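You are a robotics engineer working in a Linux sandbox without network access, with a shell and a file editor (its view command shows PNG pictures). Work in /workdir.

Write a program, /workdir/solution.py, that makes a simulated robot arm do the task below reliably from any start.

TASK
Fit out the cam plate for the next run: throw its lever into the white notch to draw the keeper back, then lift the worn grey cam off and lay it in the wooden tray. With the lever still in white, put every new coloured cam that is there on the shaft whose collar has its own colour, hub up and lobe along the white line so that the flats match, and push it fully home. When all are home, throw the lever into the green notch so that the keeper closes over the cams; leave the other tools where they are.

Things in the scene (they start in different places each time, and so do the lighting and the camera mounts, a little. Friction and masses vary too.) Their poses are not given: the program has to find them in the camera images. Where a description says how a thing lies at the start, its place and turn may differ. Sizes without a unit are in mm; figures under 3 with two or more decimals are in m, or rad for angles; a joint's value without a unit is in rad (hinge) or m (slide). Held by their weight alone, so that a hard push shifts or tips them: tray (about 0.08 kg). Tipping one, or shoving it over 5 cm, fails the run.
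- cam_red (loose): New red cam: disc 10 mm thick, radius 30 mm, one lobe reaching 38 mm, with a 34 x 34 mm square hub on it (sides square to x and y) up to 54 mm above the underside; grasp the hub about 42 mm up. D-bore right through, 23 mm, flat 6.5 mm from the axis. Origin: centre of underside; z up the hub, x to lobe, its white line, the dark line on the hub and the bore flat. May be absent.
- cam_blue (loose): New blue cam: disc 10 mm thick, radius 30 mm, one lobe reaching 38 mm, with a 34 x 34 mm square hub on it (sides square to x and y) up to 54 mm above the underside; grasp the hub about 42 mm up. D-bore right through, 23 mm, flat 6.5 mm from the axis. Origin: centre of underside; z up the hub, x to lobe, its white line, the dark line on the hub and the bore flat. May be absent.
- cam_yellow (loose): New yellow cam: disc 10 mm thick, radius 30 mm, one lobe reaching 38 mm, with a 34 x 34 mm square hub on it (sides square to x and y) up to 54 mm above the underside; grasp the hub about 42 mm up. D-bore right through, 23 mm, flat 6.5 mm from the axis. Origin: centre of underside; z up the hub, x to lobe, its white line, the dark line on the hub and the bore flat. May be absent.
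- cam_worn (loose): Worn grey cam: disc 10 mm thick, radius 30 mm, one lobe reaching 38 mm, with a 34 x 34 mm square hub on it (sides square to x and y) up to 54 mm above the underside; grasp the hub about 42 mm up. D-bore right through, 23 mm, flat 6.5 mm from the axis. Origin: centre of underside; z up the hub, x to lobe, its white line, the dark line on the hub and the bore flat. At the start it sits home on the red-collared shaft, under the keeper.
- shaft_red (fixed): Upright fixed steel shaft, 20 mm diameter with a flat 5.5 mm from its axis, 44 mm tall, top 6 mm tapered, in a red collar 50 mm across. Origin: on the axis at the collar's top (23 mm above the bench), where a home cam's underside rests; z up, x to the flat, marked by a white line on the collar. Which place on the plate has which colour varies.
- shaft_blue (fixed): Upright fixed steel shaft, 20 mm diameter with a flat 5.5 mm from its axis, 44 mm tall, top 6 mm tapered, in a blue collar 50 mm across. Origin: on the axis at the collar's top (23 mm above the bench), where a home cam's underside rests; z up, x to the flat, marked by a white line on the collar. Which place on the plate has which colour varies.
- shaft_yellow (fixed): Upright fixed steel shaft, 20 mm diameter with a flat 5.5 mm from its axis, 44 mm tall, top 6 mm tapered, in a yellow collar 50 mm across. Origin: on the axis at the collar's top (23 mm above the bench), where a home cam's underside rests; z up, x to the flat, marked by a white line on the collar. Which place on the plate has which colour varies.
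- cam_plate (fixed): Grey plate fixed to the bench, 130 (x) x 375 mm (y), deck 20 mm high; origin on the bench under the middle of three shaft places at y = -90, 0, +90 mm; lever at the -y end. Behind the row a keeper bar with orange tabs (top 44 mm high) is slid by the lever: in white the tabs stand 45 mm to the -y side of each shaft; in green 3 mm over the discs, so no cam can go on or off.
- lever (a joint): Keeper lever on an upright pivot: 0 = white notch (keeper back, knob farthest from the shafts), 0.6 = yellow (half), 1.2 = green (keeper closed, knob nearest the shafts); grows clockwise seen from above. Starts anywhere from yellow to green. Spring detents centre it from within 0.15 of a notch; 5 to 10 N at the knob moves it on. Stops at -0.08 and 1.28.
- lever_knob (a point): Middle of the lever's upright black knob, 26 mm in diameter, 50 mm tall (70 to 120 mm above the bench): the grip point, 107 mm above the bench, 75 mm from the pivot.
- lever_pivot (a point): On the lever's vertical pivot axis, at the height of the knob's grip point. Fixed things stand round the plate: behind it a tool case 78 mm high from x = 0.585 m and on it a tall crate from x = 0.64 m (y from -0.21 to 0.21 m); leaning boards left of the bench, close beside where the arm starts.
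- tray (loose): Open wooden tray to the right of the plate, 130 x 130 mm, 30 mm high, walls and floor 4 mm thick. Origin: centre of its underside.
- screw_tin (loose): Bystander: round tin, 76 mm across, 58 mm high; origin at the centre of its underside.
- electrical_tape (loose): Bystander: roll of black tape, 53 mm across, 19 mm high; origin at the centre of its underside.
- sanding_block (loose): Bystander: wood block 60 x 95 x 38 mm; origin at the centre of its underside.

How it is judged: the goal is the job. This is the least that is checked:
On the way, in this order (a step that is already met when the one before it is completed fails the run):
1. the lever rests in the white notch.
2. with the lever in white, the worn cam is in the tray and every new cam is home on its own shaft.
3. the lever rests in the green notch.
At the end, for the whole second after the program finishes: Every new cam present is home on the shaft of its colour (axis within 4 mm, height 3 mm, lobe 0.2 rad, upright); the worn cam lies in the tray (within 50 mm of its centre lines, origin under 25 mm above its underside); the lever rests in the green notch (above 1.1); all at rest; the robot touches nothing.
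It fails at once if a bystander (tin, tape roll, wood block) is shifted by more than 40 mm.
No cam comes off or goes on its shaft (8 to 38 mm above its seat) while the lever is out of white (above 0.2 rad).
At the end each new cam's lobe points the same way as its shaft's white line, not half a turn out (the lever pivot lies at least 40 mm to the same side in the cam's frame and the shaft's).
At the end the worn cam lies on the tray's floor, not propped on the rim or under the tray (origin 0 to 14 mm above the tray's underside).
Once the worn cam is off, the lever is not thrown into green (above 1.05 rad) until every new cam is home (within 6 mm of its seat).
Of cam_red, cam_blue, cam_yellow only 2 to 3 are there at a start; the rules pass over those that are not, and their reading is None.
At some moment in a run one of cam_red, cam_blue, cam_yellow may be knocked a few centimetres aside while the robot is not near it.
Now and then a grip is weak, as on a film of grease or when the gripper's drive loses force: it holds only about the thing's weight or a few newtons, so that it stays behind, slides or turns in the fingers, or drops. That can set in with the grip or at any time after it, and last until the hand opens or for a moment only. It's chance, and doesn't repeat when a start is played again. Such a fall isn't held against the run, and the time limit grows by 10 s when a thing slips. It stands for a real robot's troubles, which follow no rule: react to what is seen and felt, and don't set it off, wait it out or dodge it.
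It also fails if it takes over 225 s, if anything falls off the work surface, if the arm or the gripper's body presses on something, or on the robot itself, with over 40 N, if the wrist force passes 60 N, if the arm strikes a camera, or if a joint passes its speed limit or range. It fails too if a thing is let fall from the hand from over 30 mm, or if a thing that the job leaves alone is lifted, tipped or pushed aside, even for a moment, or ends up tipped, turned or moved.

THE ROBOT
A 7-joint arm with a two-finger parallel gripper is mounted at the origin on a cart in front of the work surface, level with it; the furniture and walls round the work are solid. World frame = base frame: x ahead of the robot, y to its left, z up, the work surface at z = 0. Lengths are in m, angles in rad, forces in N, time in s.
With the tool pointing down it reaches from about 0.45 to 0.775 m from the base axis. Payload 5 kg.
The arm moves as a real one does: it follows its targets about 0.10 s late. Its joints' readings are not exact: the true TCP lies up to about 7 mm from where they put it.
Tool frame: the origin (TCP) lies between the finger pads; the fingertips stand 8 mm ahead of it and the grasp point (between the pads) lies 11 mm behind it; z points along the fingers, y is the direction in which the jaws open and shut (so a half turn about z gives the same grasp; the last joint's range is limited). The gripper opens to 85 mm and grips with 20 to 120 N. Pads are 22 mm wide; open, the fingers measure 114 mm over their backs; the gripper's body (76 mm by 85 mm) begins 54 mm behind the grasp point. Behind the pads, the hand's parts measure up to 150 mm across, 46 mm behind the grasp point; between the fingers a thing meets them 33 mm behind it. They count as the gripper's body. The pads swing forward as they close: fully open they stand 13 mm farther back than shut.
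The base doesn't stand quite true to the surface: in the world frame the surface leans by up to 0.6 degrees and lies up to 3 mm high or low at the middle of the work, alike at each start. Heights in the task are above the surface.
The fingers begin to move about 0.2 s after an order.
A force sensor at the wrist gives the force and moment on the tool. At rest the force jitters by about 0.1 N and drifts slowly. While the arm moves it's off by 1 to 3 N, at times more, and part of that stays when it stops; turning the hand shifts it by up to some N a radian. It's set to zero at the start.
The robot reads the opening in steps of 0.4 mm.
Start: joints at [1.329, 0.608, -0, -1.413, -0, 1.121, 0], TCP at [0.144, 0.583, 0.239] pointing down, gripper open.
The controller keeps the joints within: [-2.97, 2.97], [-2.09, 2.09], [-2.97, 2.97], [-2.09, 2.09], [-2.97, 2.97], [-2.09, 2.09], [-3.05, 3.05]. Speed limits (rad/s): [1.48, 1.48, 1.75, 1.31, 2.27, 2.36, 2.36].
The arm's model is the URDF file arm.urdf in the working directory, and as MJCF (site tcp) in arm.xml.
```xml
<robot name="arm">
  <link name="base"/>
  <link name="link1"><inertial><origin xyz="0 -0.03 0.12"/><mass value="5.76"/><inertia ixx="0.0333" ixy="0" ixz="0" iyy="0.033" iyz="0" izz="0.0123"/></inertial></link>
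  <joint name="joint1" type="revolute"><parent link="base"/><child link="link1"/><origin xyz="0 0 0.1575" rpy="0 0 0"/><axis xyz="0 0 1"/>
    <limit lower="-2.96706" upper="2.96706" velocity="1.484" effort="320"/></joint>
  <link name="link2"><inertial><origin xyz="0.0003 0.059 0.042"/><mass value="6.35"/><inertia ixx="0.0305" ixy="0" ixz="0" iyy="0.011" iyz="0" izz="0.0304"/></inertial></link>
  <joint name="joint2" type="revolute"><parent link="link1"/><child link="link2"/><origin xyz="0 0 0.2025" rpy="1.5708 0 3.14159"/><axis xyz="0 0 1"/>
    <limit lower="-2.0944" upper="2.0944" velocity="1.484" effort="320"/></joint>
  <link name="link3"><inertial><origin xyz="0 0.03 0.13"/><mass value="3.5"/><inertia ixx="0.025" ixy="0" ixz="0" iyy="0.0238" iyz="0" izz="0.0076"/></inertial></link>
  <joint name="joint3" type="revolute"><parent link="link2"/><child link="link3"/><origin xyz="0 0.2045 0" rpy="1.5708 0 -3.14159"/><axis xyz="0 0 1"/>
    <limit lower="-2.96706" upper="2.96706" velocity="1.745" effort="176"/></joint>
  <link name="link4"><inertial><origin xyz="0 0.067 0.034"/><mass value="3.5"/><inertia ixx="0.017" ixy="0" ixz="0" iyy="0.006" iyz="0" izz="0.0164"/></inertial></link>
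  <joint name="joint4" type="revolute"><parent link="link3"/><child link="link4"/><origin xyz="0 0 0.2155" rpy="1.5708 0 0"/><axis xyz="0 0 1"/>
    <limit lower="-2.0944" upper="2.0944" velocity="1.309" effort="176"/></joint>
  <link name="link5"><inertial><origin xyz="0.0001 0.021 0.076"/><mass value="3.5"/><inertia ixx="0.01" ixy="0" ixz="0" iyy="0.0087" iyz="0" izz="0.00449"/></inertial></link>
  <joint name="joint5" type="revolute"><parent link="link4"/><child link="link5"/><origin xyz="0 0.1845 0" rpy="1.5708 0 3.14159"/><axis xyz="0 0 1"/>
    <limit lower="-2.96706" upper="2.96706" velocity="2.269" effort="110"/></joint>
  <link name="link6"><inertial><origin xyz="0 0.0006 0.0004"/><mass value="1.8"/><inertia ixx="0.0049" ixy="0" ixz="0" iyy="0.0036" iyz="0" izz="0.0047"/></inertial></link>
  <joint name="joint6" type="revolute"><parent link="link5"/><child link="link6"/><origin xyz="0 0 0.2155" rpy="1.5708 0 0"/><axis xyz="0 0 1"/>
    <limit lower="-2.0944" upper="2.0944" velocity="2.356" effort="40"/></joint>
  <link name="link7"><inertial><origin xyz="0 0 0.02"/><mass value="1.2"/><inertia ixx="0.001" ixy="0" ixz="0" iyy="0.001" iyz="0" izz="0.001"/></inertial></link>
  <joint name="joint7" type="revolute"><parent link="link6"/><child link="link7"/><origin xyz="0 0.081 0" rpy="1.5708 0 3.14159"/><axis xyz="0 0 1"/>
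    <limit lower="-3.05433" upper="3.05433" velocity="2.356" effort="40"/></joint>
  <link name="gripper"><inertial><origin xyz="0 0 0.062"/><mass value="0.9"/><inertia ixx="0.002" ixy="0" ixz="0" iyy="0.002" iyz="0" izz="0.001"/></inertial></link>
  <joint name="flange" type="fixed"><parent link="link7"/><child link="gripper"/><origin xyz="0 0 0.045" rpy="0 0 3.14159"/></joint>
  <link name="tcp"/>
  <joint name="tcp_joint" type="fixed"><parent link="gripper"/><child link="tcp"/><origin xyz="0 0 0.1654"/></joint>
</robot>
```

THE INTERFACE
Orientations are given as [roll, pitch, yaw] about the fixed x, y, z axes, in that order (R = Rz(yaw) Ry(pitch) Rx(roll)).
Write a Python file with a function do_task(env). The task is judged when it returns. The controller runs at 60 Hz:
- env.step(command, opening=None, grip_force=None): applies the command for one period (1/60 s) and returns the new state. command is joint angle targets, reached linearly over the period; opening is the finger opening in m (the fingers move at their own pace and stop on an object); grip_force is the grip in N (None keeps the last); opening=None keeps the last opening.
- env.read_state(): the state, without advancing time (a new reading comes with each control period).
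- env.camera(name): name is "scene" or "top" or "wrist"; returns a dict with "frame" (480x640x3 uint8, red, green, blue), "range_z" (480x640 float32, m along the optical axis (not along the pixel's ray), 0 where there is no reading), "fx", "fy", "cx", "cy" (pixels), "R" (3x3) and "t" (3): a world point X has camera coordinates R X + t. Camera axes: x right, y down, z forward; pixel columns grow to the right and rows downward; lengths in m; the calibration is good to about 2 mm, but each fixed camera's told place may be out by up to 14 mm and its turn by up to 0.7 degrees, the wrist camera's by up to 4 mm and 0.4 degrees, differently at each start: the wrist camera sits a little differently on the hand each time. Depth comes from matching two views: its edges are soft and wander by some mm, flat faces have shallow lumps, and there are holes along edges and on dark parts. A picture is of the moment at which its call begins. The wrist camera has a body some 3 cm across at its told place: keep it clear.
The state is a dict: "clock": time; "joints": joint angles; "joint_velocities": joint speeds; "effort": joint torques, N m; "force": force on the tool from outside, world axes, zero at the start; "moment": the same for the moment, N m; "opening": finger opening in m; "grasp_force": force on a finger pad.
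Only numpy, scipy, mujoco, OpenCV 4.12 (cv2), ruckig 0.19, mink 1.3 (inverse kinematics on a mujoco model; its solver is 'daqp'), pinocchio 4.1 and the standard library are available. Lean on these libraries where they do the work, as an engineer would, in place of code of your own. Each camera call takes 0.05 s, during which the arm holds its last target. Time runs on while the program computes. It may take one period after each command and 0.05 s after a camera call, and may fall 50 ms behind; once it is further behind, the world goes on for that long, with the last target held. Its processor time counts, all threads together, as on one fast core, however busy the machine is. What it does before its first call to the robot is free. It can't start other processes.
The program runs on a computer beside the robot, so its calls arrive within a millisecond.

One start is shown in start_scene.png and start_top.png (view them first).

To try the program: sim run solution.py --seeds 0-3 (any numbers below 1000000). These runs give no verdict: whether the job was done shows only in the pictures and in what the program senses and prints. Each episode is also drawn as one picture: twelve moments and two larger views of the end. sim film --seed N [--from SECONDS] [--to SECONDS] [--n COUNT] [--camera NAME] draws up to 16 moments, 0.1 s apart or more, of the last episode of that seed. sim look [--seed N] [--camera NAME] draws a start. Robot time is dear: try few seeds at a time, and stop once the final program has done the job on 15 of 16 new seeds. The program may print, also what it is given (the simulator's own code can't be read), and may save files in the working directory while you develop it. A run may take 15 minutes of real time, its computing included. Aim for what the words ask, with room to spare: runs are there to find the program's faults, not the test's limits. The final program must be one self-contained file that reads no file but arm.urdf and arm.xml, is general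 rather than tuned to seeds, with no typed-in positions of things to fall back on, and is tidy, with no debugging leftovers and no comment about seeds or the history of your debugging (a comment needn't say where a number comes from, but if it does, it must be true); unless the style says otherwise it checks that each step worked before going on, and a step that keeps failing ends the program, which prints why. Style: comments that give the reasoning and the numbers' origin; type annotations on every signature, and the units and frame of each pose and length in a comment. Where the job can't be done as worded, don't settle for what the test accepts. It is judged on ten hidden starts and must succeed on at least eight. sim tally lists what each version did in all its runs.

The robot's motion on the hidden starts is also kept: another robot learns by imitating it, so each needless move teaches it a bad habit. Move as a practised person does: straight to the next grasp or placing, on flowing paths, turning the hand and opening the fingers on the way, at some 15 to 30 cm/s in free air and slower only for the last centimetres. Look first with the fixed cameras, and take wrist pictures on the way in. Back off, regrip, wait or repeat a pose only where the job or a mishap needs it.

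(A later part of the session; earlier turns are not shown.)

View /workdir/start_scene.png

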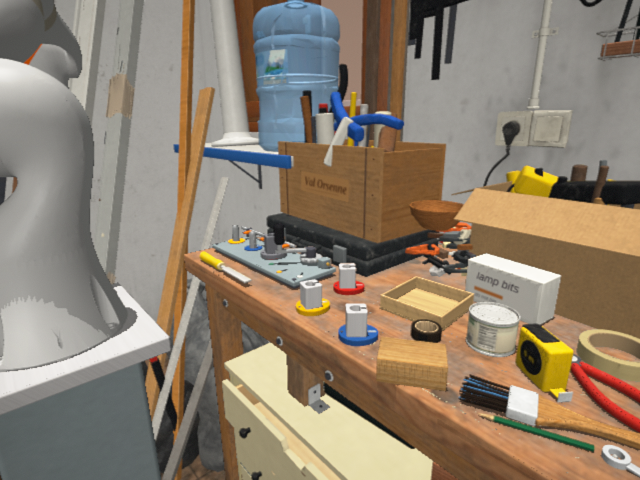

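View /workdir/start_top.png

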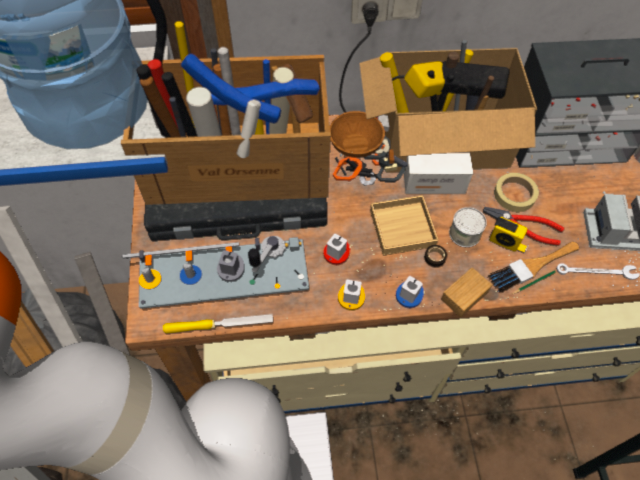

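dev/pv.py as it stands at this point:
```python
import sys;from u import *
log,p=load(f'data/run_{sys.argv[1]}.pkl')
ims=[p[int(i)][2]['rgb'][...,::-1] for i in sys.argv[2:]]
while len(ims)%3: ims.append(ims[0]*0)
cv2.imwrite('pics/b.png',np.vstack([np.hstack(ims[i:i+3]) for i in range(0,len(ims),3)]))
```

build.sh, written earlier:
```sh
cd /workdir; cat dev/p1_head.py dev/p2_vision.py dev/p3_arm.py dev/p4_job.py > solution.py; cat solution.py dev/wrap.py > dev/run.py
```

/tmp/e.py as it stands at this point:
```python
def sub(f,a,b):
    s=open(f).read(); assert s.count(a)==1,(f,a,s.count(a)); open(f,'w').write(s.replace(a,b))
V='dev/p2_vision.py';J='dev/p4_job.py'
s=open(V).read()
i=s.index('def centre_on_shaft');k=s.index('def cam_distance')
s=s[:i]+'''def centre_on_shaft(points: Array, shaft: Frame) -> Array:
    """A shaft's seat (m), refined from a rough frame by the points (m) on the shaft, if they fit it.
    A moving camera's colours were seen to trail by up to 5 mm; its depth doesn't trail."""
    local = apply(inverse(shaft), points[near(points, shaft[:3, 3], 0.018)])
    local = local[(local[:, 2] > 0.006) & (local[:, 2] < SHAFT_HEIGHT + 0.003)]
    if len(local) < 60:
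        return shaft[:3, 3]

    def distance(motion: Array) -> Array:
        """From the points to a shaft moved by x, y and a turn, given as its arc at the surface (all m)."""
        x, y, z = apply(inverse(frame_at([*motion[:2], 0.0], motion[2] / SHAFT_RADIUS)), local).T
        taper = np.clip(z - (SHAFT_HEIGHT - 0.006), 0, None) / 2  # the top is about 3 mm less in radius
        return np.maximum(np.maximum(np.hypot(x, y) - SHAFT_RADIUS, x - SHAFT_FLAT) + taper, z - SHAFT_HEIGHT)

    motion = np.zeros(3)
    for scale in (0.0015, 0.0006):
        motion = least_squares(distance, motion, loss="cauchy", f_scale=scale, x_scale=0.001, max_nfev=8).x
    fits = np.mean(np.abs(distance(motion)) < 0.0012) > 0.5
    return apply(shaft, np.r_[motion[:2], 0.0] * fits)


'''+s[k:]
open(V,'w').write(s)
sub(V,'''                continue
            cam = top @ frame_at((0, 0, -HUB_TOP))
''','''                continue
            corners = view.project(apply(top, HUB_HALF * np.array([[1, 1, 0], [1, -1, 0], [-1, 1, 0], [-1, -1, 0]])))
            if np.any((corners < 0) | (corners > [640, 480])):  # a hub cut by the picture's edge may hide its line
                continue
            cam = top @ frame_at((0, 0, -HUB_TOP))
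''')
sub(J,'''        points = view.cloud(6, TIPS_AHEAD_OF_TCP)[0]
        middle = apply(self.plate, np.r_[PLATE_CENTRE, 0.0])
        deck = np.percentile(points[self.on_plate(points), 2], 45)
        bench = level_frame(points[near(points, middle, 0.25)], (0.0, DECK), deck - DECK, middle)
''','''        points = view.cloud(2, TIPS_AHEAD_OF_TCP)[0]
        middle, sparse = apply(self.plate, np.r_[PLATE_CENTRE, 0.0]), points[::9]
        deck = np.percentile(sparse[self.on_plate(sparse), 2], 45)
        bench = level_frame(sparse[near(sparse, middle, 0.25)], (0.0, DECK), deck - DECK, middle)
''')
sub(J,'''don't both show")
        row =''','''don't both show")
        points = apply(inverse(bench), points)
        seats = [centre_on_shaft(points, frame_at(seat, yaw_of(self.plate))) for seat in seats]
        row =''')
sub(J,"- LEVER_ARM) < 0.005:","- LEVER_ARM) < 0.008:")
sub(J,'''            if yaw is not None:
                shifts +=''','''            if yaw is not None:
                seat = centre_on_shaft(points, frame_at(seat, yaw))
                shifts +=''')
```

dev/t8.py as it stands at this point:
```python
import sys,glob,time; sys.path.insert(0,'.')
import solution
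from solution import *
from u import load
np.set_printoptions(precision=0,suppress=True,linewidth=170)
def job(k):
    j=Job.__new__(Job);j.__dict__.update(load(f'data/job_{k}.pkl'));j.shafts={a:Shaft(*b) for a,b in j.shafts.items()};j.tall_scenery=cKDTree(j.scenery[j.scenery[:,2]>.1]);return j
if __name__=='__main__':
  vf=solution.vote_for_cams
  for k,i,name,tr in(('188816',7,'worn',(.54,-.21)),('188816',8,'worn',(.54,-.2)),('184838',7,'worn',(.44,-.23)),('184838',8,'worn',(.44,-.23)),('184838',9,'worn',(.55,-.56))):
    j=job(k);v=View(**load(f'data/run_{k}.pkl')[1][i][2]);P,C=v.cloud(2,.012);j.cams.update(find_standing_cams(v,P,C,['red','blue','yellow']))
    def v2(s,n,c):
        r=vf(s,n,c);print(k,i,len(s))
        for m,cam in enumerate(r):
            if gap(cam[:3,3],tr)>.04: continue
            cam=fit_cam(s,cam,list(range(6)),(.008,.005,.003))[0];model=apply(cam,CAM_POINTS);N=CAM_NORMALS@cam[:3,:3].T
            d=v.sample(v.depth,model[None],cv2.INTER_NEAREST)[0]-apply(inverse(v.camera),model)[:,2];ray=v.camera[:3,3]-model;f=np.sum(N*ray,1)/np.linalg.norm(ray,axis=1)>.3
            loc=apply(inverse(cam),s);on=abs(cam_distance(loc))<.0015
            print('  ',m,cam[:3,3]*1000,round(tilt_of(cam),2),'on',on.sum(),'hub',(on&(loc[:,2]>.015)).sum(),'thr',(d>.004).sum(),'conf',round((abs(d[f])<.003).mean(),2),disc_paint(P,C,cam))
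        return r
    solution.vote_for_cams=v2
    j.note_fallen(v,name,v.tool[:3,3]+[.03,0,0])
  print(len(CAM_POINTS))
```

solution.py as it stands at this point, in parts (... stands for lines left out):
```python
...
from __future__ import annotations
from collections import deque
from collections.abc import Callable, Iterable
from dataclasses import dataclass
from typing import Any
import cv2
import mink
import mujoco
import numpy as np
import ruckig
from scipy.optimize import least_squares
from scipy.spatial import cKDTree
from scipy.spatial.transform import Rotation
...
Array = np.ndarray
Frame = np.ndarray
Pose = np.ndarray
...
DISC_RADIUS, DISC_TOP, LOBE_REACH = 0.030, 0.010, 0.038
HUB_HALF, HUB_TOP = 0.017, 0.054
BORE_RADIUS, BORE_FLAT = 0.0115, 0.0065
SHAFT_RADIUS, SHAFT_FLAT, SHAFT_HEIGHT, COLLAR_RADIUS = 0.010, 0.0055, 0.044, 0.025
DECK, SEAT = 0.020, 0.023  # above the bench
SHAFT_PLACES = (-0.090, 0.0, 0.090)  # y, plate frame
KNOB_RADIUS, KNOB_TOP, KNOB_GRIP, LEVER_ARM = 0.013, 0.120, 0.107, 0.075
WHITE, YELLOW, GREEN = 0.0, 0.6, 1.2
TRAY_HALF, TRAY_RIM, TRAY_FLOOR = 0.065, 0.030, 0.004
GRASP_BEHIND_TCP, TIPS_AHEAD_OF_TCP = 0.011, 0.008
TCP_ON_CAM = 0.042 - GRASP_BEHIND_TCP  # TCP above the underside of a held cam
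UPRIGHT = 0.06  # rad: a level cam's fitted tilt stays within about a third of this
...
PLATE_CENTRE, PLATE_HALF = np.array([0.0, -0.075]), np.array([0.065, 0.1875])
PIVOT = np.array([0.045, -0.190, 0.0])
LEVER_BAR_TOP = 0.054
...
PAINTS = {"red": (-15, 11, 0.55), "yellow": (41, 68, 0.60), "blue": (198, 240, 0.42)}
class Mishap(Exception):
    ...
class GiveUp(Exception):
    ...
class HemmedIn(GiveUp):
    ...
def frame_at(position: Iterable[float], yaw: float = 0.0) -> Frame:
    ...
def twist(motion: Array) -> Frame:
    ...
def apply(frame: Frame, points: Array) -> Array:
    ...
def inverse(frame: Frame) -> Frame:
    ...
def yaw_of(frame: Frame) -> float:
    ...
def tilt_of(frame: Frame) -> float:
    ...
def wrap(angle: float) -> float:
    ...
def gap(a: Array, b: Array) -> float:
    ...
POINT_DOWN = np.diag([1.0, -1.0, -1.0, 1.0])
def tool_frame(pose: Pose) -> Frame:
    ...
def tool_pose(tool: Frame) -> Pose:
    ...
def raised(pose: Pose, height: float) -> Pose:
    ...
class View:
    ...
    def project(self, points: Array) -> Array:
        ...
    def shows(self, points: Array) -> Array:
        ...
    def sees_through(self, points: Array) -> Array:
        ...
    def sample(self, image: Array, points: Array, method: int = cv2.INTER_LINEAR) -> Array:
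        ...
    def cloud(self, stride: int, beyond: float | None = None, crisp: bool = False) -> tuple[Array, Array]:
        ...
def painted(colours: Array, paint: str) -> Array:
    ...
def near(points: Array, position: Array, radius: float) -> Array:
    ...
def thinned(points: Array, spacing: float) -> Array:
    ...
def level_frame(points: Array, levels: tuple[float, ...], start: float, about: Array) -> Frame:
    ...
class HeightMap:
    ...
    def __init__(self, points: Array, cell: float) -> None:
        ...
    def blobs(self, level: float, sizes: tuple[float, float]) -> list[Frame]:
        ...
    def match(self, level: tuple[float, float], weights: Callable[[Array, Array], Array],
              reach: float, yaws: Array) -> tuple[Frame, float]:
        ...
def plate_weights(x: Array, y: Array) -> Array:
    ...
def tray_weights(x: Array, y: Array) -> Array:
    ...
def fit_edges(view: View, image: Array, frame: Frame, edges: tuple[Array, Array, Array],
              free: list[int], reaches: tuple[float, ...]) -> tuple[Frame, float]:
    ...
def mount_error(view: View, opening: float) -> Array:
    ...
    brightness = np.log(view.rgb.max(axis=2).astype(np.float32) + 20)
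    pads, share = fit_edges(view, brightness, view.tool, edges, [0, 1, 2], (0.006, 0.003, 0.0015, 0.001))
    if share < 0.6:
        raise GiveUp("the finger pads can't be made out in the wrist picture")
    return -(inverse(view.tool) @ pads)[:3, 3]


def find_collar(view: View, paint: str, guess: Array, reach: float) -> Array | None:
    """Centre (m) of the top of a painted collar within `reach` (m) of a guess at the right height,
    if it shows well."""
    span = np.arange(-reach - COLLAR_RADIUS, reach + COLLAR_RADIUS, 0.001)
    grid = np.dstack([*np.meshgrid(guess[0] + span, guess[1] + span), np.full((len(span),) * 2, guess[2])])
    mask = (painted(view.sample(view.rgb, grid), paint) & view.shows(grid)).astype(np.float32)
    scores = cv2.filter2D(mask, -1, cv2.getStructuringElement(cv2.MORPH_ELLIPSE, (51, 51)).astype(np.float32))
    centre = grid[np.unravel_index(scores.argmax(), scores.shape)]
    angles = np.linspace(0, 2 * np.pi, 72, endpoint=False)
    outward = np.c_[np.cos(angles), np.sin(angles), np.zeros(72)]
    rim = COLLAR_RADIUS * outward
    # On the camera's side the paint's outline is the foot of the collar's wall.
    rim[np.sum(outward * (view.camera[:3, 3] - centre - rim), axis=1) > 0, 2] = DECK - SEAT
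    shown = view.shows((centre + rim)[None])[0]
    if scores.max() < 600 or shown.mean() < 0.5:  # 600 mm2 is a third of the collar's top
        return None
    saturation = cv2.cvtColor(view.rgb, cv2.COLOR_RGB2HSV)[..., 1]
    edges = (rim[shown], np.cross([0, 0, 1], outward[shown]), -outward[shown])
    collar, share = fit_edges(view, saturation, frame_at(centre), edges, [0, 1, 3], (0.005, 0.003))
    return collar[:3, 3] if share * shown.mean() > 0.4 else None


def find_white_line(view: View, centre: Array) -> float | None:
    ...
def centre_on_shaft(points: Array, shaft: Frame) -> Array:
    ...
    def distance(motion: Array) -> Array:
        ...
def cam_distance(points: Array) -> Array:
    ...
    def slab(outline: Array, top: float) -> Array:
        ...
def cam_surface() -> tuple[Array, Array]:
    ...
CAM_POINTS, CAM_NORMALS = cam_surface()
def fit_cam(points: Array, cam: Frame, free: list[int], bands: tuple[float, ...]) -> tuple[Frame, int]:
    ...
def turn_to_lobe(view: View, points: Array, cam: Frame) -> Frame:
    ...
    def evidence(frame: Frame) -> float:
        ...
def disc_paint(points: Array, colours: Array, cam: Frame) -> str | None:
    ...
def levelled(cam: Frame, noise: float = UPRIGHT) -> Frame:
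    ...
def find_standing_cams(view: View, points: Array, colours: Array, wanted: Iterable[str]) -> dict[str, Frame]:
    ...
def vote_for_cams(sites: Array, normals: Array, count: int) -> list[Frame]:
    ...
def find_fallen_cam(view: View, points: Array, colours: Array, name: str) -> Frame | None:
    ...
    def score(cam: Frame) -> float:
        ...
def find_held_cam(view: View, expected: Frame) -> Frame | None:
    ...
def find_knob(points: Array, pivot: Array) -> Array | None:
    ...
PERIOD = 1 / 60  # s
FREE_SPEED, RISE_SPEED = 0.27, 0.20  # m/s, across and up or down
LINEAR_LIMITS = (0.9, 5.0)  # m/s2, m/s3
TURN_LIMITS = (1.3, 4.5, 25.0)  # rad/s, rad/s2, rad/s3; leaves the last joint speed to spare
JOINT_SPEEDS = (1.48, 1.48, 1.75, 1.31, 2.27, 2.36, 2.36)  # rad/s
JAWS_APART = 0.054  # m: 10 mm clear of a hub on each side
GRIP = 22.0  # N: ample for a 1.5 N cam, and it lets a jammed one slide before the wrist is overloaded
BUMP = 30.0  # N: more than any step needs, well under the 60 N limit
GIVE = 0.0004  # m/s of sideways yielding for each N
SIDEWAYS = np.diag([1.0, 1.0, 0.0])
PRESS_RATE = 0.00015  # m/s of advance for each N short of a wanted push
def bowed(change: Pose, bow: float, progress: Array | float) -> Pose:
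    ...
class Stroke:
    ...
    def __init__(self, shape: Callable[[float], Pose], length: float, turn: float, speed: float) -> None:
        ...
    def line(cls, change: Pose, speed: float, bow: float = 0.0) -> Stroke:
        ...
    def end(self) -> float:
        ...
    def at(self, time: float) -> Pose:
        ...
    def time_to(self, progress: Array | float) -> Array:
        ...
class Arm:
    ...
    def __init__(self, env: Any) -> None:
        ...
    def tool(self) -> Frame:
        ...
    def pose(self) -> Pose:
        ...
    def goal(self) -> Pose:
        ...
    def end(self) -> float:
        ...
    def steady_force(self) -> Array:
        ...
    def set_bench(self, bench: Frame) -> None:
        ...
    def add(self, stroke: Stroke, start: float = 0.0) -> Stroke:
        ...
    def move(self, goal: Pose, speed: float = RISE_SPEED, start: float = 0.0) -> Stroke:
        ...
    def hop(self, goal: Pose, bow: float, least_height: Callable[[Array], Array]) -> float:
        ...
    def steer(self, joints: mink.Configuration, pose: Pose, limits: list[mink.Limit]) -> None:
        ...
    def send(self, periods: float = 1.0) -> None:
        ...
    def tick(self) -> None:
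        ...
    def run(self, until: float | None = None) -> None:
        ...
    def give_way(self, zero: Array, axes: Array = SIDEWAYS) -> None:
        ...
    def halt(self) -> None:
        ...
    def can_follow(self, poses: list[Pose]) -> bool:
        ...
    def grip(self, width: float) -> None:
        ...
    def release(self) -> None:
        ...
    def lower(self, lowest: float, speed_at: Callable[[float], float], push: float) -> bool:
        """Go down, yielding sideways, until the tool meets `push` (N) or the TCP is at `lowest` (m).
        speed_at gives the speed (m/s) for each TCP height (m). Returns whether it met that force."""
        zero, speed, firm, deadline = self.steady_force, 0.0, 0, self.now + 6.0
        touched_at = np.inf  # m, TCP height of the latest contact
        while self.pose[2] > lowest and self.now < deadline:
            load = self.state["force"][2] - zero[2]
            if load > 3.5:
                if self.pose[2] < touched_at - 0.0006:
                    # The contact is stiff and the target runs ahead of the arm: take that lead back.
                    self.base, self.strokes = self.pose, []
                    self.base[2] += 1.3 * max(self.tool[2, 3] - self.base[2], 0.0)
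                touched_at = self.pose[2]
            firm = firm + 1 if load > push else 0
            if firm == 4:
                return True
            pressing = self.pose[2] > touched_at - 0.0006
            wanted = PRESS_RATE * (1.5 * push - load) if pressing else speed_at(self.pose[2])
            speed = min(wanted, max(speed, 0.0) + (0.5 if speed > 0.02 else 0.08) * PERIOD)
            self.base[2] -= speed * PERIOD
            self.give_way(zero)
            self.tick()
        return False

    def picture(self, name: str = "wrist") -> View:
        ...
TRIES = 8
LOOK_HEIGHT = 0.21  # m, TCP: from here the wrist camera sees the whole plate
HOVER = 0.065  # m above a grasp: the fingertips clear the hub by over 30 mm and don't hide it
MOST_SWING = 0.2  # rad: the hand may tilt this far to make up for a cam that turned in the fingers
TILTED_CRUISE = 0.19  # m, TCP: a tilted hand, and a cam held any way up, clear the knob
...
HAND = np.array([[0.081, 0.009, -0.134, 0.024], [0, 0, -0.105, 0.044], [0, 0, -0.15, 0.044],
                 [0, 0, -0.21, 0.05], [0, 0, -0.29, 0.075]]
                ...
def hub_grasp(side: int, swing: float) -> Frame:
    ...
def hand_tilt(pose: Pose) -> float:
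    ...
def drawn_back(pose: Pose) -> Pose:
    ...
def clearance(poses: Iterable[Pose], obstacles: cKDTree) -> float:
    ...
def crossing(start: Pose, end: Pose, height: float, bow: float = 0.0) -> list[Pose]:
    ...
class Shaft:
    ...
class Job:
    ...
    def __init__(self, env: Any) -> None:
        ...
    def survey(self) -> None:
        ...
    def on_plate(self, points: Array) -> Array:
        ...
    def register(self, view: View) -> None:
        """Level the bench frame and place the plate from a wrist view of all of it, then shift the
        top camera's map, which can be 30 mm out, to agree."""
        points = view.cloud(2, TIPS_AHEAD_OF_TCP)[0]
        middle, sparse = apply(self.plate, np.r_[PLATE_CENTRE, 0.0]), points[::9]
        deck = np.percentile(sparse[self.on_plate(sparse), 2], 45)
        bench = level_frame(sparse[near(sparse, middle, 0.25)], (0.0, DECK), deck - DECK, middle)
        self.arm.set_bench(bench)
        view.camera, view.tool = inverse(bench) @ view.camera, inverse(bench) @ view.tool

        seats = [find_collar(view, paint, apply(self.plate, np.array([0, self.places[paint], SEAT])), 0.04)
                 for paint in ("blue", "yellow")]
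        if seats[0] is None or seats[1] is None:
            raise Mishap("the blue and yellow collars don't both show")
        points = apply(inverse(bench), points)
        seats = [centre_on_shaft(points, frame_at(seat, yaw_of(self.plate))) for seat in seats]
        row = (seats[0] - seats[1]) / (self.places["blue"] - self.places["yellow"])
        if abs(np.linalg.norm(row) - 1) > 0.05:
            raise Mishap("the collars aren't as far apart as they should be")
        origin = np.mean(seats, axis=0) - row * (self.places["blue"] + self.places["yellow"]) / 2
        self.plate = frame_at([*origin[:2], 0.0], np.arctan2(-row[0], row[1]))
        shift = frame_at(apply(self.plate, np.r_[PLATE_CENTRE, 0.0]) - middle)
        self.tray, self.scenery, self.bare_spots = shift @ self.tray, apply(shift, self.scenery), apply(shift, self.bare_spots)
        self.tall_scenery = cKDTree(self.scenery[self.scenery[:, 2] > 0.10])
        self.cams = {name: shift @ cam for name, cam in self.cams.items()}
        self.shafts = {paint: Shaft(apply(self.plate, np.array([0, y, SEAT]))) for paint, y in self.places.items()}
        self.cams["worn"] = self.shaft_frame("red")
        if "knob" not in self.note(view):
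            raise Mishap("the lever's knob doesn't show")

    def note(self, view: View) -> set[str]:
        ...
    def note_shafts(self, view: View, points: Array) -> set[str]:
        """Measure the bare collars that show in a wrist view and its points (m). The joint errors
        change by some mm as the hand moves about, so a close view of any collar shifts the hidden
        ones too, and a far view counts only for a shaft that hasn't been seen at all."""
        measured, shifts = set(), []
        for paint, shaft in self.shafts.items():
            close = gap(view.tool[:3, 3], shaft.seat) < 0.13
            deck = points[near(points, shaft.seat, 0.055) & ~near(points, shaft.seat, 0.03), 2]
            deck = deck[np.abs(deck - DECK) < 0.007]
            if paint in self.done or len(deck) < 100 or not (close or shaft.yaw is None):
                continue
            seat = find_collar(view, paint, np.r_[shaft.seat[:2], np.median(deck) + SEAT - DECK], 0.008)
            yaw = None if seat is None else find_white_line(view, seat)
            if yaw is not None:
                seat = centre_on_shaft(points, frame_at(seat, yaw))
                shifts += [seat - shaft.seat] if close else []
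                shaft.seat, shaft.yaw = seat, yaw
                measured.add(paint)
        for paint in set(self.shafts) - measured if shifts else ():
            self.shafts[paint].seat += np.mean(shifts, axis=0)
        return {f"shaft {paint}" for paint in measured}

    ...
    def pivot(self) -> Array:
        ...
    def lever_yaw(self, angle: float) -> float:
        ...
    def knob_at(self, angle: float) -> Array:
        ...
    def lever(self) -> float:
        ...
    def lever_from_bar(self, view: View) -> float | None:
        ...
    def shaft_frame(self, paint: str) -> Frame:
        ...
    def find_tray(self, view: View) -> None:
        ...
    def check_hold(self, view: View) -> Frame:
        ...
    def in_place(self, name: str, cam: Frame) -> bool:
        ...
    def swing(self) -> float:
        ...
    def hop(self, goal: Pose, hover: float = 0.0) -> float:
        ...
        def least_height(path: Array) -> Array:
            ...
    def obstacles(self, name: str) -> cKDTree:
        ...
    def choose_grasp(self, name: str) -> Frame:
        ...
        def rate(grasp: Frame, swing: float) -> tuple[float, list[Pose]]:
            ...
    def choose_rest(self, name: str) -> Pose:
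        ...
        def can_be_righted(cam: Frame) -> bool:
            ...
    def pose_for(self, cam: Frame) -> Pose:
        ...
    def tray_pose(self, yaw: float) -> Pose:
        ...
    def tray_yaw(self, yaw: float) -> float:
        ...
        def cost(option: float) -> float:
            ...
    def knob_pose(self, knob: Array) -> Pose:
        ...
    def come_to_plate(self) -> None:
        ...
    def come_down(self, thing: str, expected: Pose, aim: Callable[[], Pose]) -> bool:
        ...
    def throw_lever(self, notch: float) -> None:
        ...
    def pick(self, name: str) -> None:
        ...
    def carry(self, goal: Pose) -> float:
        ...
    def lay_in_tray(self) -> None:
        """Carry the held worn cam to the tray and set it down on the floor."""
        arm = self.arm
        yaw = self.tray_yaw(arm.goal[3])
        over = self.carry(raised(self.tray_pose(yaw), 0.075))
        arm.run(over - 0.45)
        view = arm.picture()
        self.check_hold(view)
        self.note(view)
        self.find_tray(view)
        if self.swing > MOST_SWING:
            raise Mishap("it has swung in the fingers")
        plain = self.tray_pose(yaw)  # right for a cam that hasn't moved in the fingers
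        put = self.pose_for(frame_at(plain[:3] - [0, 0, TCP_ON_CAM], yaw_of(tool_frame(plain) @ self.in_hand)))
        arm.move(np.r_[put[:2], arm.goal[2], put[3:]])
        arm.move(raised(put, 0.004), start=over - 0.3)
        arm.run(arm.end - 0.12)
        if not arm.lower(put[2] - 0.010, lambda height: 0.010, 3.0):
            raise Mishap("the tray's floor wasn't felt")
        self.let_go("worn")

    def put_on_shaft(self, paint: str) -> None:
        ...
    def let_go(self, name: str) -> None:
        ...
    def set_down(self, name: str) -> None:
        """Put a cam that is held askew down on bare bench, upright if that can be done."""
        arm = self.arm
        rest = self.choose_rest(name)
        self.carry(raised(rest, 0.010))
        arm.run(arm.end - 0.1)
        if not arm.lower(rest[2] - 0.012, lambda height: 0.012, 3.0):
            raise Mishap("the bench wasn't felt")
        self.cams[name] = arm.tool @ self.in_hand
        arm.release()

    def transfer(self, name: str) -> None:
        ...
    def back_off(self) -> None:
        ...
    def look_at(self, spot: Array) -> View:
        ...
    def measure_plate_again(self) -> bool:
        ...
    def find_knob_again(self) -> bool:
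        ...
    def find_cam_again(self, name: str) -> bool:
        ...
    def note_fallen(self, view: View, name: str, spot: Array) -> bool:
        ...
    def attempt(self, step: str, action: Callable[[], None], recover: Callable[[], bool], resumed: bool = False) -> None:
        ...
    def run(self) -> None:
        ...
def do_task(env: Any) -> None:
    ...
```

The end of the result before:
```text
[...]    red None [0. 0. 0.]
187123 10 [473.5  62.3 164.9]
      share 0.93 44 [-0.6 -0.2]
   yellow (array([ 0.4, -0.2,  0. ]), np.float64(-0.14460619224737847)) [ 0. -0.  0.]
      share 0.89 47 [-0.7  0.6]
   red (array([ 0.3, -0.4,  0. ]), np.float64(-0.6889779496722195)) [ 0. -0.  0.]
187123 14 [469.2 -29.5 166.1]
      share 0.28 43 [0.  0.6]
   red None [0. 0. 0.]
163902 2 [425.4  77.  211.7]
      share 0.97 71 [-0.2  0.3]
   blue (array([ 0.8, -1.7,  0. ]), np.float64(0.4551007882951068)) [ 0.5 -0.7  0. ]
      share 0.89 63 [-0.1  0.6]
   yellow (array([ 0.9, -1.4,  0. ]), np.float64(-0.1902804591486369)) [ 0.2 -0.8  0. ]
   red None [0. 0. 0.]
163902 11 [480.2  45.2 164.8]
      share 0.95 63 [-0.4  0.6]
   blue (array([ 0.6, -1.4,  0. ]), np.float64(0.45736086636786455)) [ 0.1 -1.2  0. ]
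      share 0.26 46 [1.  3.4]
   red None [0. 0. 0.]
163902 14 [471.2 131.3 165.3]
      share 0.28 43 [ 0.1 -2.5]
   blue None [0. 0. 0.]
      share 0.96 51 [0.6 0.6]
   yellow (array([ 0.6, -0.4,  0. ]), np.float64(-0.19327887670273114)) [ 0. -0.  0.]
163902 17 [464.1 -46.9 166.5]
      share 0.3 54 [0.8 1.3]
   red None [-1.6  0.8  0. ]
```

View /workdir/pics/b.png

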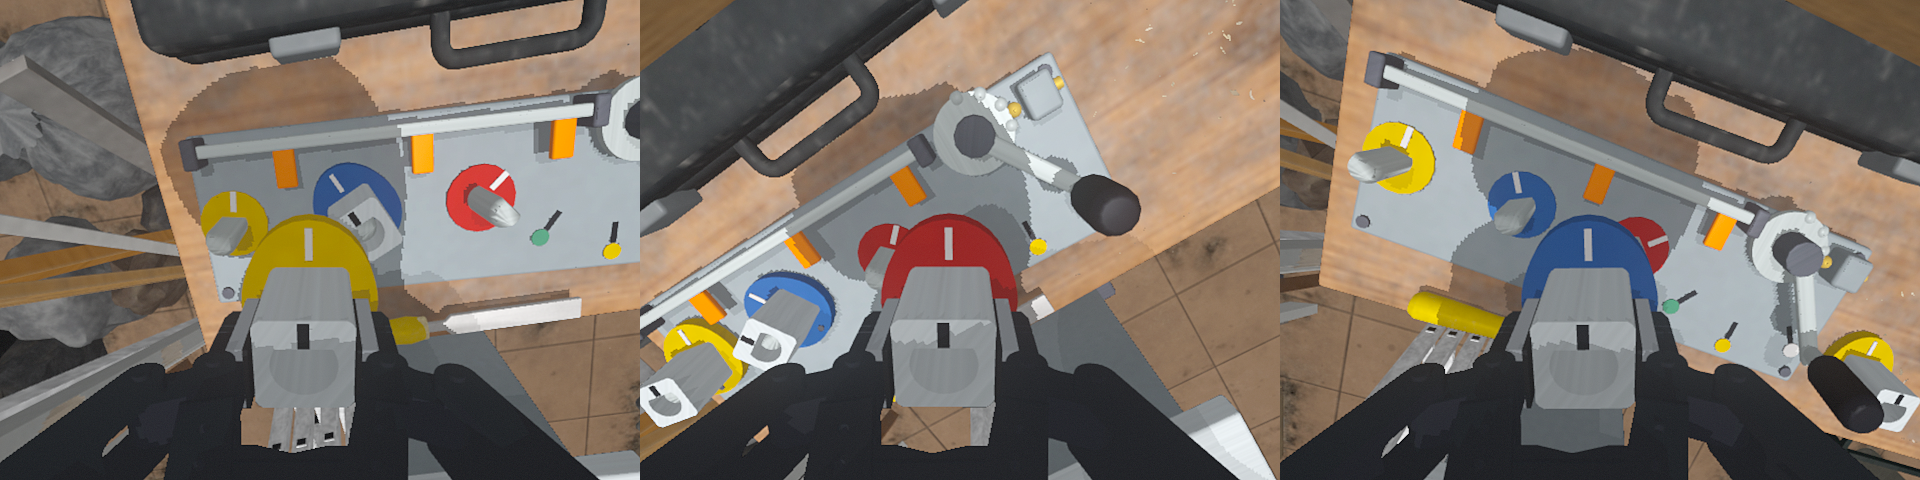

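```bash
cd /workdir && cat > /tmp/e.py <<'E'
def sub(f,a,b):
    s=open(f).read(); assert s.count(a)==1,(f,a,s.count(a)); open(f,'w').write(s.replace(a,b))
V='dev/p2_vision.py';J='dev/p4_job.py';A='dev/p3_arm.py'
sub(V,'''guess: Array, reach: float) -> Array | None:
    """Centre (m) of the top of a painted collar within `reach` (m) of a guess at the right height,
    if it shows well."""''','''guess: Array, reach: float, least_share: float) -> Array | None:
    """Centre (m) of the top of a painted collar within `reach` (m) of a guess at the right height,
    if at least that share of its outline shows sharply."""''')
sub(V,"if share * shown.mean() > 0.4 else None","if share * shown.mean() > least_share else None")
sub(J,'''        seats = [find_collar(view, paint, apply(self.plate, np.array([0, self.places[paint], SEAT])), 0.04)
''','''        # This view may be blurred, so a rough outline will do: the depth then gives the centres.
        seats = [find_collar(view, paint, apply(self.plate, np.array([0, self.places[paint], SEAT])), 0.04, 0.2)
''')
sub(J,"np.median(deck) + SEAT - DECK], 0.008)","np.median(deck) + SEAT - DECK], 0.008, 0.4)")
sub(A,'''        """Go down, yielding sideways, until the tool meets `push` (N) or the TCP is at `lowest` (m).
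        speed_at gives the speed (m/s) for each TCP height (m). Returns whether it met that force."""''',
'''        """Go down, yielding sideways, until the tool meets `push` (N) or the TCP is at `lowest` (m),
        which is about 10 mm past the expected stop. speed_at gives the speed (m/s) for each TCP
        height (m). Returns whether it met that force."""''')
sub(A,'''                touched_at = self.pose[2]
''','''                touched_at = self.pose[2]
                if touched_at < lowest + 0.012:  # at the stop: if the push doesn't build up, the grip is sliding
                    deadline = min(deadline, self.now + 0.6)
''')
sub(J,'''        if not arm.lower(put[2] - 0.010, lambda height: 0.010, 3.0):
            raise Mishap("the tray's floor wasn't felt")
''','''        arm.lower(put[2] - 0.010, lambda height: 0.010, 3.0)
''')
sub(J,"if not arm.lower(rest[2] - 0.012,","if not arm.lower(rest[2] - 0.010,")
E
python3 /tmp/e.py && sh dev/build.sh && python3 -m pyflakes solution.py; python3 - <<'E'
import ast,re
s=open('/workdir/solution.py').read();t=ast.parse(s)
for n in ast.walk(t):
    if isinstance(n,ast.FunctionDef):
        if n.returns is None or any(a.annotation is None and a.arg not in('self','cls') for a in n.args.args): print('annot',n.name)
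        if len(re.findall(r'\b'+n.name+r'\b',s))<2: print('unused',n.name)
        if not ast.get_docstring(n): print('nodoc',n.name)
for w in set(re.findall(r'\b[A-Z][A-Z_]{2,}\b',s)):
    if len(re.findall(r'\b'+w+r'\b',s))<2: print('const',w)
print(max(map(len,s.splitlines())),sum(len(l)>120 for l in s.splitlines()))
E
sim run dev/run.py --seeds 14-16 2>&1 | cut -c1-250
```

```text
nodoc inverse
unused do_task
nodoc __init__
nodoc slab
nodoc evidence
nodoc end
nodoc at
nodoc __init__
nodoc __init__
nodoc least_height
nodoc can_be_righted
nodoc cost
const ZYZ
const RETR_EXTERNAL
const RGB
const MORPH_ELLIPSE
const BORDER_CONSTANT
const CHAIN_APPROX_SIMPLE
const INTER_LINEAR
const TRAY_RIM
128 15
seed 14: ran (36.77 s, 0.22 s of it while the program computed)
  peaks (forces smoothed over 0.04 s; joint_speed as a share of its limit): {'wrist_N': 15.17, 'joint_speed': 0.78}
  printed:
        . 2.7 #2 44ms knob 0.602 r75.7; shaft blue [467.7 184.   23.1] -0.625; shaft yellow [480.6   3.6  23. ] 0.073; worn [474.2  94.1  23.2] 0.407
      2.7 s  measure the plate: done
        . 3.5 #3 48ms blue [ 415.2 -264.2    0.7] -0.383; knob 0.596 r75.1; red [ 511.8 -270.2    0.5] -0.735; shaft yellow [479.9   3.3  22.8] 0.086
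        . bar 0.006632504368731307
      5.6 s  lever to white: done
        . grasp worn [ 0.47  0.09  0.05  0.41 -0.    0.  ] swing 0.00 11ms
        . 7.4 #5 44ms shaft blue [467.3 184.3  23.1] -0.626; shaft yellow [480.3   4.4  23. ] 0.076; worn [473.4  94.7  23.1] 0.401
        . bow 0.03
        . 10.7 #6 held [ 0.  -0.3 30.6] at [ 555.3 -337.5  127.4] yaw -0.725 tilt 0.000
        . 10.7 #6 8ms 
        . 12.0 #7 held [ 0.1 -0.3 30.6] at [ 575.7 -405.7    5.6] yaw -0.900 tilt 0.000
     12.2 s  worn cam: done
        . grasp blue [ 0.42 -0.26  0.03 -0.38 -0.    0.  ] swing 0.00 7ms
        . 14.2 #8 36ms blue [ 414.5 -264.     1.1] -0.382; red [ 510.8 -270.4    1.1] -0.745
        . 17.3 #9 held [-0.  -0.1 30.7] at [460.6 125.5 134.8] yaw -0.594 tilt 0.000
        . 17.3 #9 28ms shaft red [474.6  94.6  23.1] 0.420; shaft yellow [481.4   4.   23. ] 0.077
        . 19.5 #10 held [-0.1 -0.2 30.7] at [468.3 184.3  23.8] yaw -0.626 tilt 0.000
     19.7 s  blue cam: done
        . grasp red [ 0.51 -0.27  0.03 -0.74 -0.    0.  ] swing 0.00 7ms
        . 22.2 #11 20ms red [ 511.3 -270.2    0.7] -0.743
     23.5 s  red cam: it slipped out of the fingers
        . 24.2 #12 22ms red [ 511.5 -269.8    0.8] -0.733
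        . grasp red [ 0.51 -0.27  0.03 -0.73 -0.    0.  ] swing 0.00 8ms
        . 24.4 #13 28ms red [ 511.6 -270.     0.8] -0.748
        . 27.3 #14 held [-0.4 -0.5 30.8] at [480.   39.6 134.3] yaw 0.243 tilt 0.000
        . 27.3 #14 28ms shaft red [473.9  94.4  23. ] 0.418; shaft yellow [480.6   4.3  23.1] 0.078
        . 29.5 #15 held [-0.4 -0.1 30.7] at [474.1  94.1  23.7] yaw 0.418 tilt 0.000
     29.8 s  red cam: done
        . 32.0 #16 8ms knob -0.001 r75.4
        . bar 1.1849999537318883
     34.6 s  lever to green: done
    log 189003 plate [474.1  93.8   0. ] yaw 0.071 tilt 0.000 tray [ 587.7 -405.7    1. ] yaw 0.000 tilt 0.000 mount [ 1.9 -0.8  1. ]
seed 15: ran (34.56 s, 0.14 s of it while the program computed)
  peaks (forces smoothed over 0.04 s; joint_speed as a share of its limit): {'wrist_N': 13.76, 'joint_speed': 0.66}
  printed:
        . 2.7 #2 36ms knob 0.623 r75.8; worn [489.9 112.2  22.8] -0.336
      2.7 s  measure the plate: done
        . 3.4 #3 28ms knob 0.593 r75.0; yellow [ 442.7 -216.1    0.3] -0.304
        . bar -0.008524312204469586
      5.5 s  lever to white: done
        . grasp worn [ 0.49  0.11  0.05 -0.34 -0.    0.  ] swing 0.00 10ms
        . 7.3 #5 44ms shaft blue [481.8  23.9  22.9] 0.447; shaft yellow [498.5 203.4  23.6] 0.536; worn [490.3 113.7  23.3] -0.301
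        . bow 0.03
        . 10.3 #6 held [ 0.  -0.3 31.2] at [ 547.6 -262.7  126.7] yaw -0.810 tilt 0.000
        . 10.3 #6 22ms blue [ 424.9 -321.5    0.7] 0.305
        . 12.2 #7 held [-0.1 -0.5 30.8] at [ 565.1 -331.7    5.7] yaw -0.900 tilt 0.000
     12.4 s  worn cam: done
        . grasp blue [ 0.42 -0.32  0.03  0.3  -0.    0.  ] swing 0.00 9ms
        . 14.4 #8 32ms blue [ 423.8 -322.6    1. ] 0.339; yellow [ 441.9 -217.4   -0. ] -0.359
        . 17.1 #9 held [ 1.1 -0.2 30.9] at [473.3 -33.6 135.6] yaw 0.429 tilt 0.000
        . 17.1 #9 32ms yellow [ 443.4 -216.6    1.1] -0.362
        . 19.3 #10 held [ 1.2 -0.3 30.9] at [481.7  24.1  23.4] yaw 0.446 tilt 0.000
     19.5 s  blue cam: done
        . grasp yellow [ 0.44 -0.22  0.03 -0.36 -0.    0.  ] swing 0.00 7ms
        . 21.4 #11 24ms yellow [ 443.1 -216.2    0.4] -0.306
        . 24.6 #12 held [ 0.3 -0.1 30.7] at [491.4 145.9 134.8] yaw 0.420 tilt 0.000
        . 24.6 #12 24ms shaft yellow [498.2 202.2  23.3] 0.420
        . 27.0 #13 held [ 0.4 -0.2 30.8] at [499.  202.5  23.6] yaw 0.420 tilt 0.001
     27.3 s  yellow cam: done
        . 29.8 #14 16ms knob -0.015 r77.4
        . bar 1.1710228257226158
     32.4 s  lever to green: done
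    log 179673 plate [489.8 112.9   0. ] yaw -0.091 tilt 0.000 tray [ 577.1 -332.     1. ] yaw 0.000 tilt 0.000 mount [-0.8  3.8  2.7]
seed 16: ran (35.68 s, 0.22 s of it while the program computed)
  peaks (forces smoothed over 0.04 s; joint_speed as a share of its limit): {'wrist_N': 15.3, 'joint_speed': 0.79}
  printed:
        . 2.9 #2 44ms knob 0.610 r75.7; shaft blue [503.5  -2.2  23. ] 0.347; shaft yellow [497.1  88.4  22.9] 0.099; worn [491.5 177.4  22.8] 0.762
      2.9 s  measure the plate: done
        . 3.5 #3 36ms blue [ 465.7 -253.5   -0.6] -0.180; knob 0.591 r76.3; shaft blue [503.   -2.9  21.9] 0.362
        . bar 0.019005772761662265
      5.6 s  lever to white: done
        . grasp worn [ 0.49  0.18  0.05 -0.81 -0.    0.  ] swing 0.00 10ms
        . 7.8 #5 36ms shaft yellow [497.9  89.7  22.9] 0.090; worn [492.1 179.7  23.3] 0.764
        . bow 0.03
        . 11.1 #6 held [-0.6  0.1 31.3] at [ 547.7 -298.6  126.3] yaw 0.682 tilt 0.000
        . 11.1 #6 20ms red [ 392.8 -349.7   -1.4] 0.468
        . 12.6 #7 held [-0.6 -0.  31.3] at [ 568.6 -370.9    1.6] yaw 0.671 tilt 0.000
     12.8 s  worn cam: done
        . grasp blue [ 0.47 -0.25  0.03 -0.18 -0.    0.  ] swing 0.00 7ms
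        . 14.6 #8 36ms blue [ 464.6 -253.6   -1.8] -0.131; red [ 392.8 -349.4   -1.3] 0.534
        . 17.1 #9 held [ 0.4  0.1 31.4] at [496.2 -56.3 134.7] yaw 0.254 tilt 0.000
        . 17.1 #9 20ms shaft blue [503.3  -1.8  22.2] 0.356
        . 19.4 #10 held [ 0.3  0.  31.3] at [503.3  -1.8  21.9] yaw 0.356 tilt 0.000
     19.7 s  blue cam: done
        . grasp red [ 0.39 -0.35  0.03  2.1  -0.    0.  ] swing 0.00 8ms
        . 21.8 #11 20ms red [ 391.7 -350.5   -1.8] 0.510
        . 25.1 #12 held [ 0.5  0.2 31.3] at [480.8 123.8 133.5] yaw 0.116 tilt 0.000
        . 25.1 #12 17ms shaft red [492.6 177.9  23.4] 0.752
        . 28.0 #13 held [ 0.6  0.1 31.4] at [491.8 178.8  23.3] yaw 0.752 tilt 0.000
     28.3 s  red cam: done
        . 30.9 #14 12ms knob 0.001 r75.7
        . bar 1.1836693701532939
     33.5 s  lever to green: done
    log 195902 plate [497.1  88.4   0. ] yaw 0.070 tilt 0.000 tray [ 580.4 -371.    -1.8] yaw 0.000 tilt 0.000 mount [1.9 0.8 2.3]
seed 14 drawn, picture: /workdir/pics/film_31_14.png
seed 15 drawn, picture: /workdir/pics/film_31_15.png
seed 16 drawn, picture: /workdir/pics/film_31_16.png
3 run
```

View /workdir/pics/film_31_16.png

```bash
cd /workdir && python3 dev/pv.py 195902 8 11 12; cat > dev/t15.py <<'E'
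exec(open('dev/t8.py').read().split("if __name__")[0])
np.set_printoptions(precision=3)
j=job('195902');j.cams['red']=frame_at((.3928,-.3494,-.0013),.534);o=j.obstacles('red')
for s in range(4):
    t=tool_pose(j.cams['red']@hub_grasp(s,0));p=tool_pose(j.shaft_frame('red')@hub_grasp(s,0))
    print(t,[round(clearance([q],o)*1000,1) for q in (drawn_back(t),t,drawn_back(p),p)])
    c=apply(tool_frame(p),HAND[:,:3]);d,i=o.query(c);k=(d-HAND[:,3]).argmin();print('   ',k,o.data[i[k]])
    c=apply(tool_frame(t),HAND[:,:3]);d,i=o.query(c);k=(d-HAND[:,3]).argmin();print('   ',k,o.data[i[k]])
E
python3 dev/t15.py
```

View /workdir/pics/b.png

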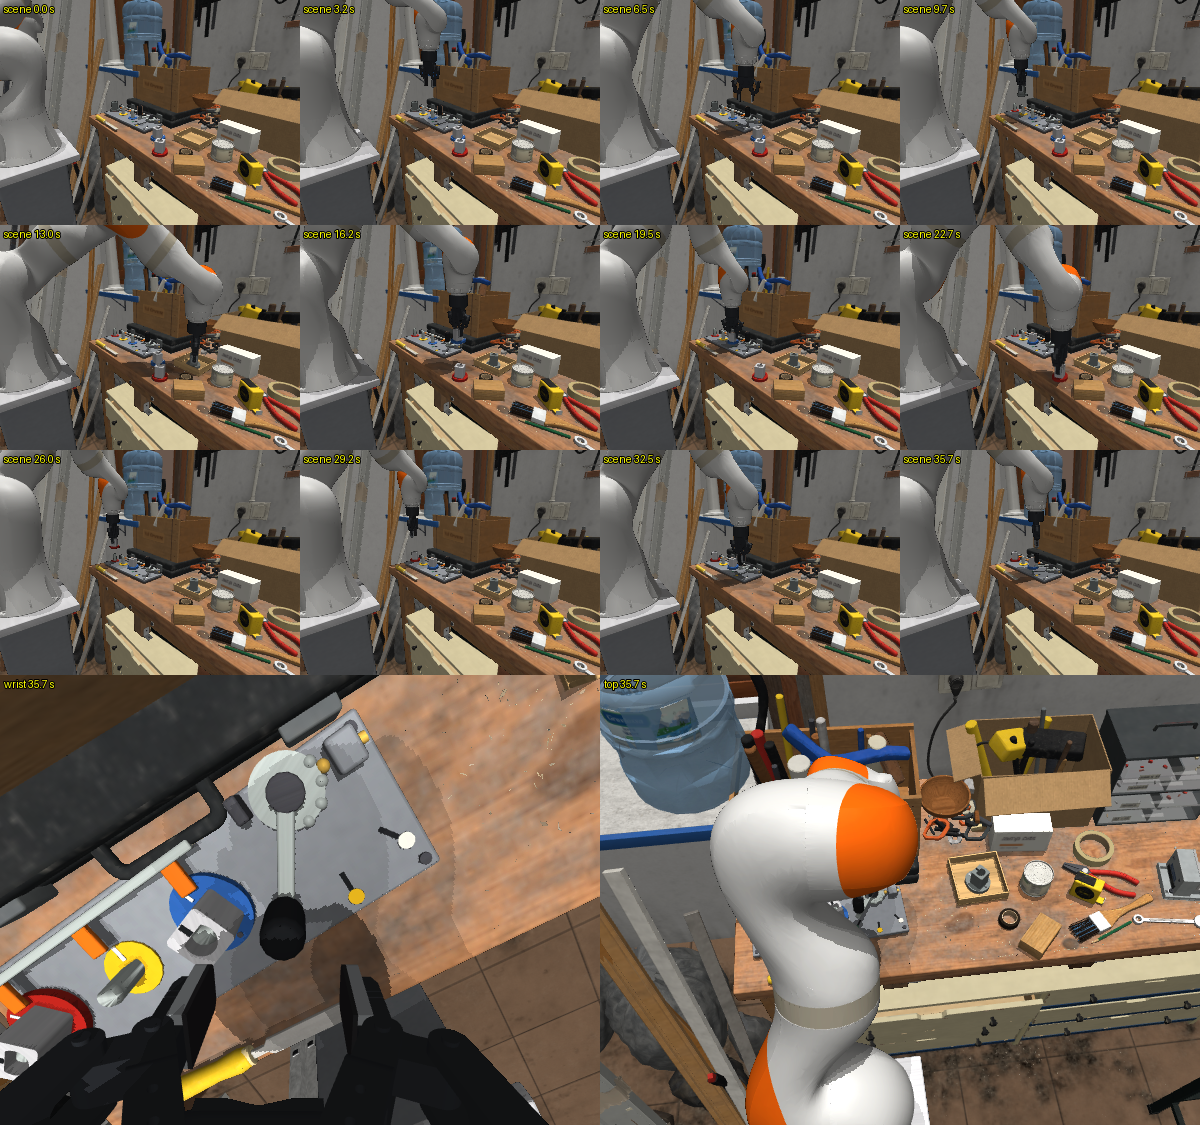

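```text
[ 0.393 -0.349  0.03   0.534 -0.     0.   ] [78.6, 18.7, 32.2, -1.5]
    5 [0.481 0.202 0.054]
    8 [ 0.438 -0.406  0.014]
[ 0.393 -0.349  0.03   2.105 -0.     0.   ] [82.9, 18.7, 48.5, 1.6]
    8 [0.502 0.203 0.061]
    5 [ 0.382 -0.435  0.034]
[ 0.393 -0.349  0.03  -2.608 -0.     0.   ] [78.6, 18.7, 46.4, -1.5]
    8 [0.481 0.202 0.054]
    5 [ 0.438 -0.406  0.014]
[ 0.393 -0.349  0.03  -1.037 -0.     0.   ] [82.9, 18.7, 48.5, 1.6]
    5 [0.502 0.203 0.061]
    8 [ 0.382 -0.435  0.034]
```

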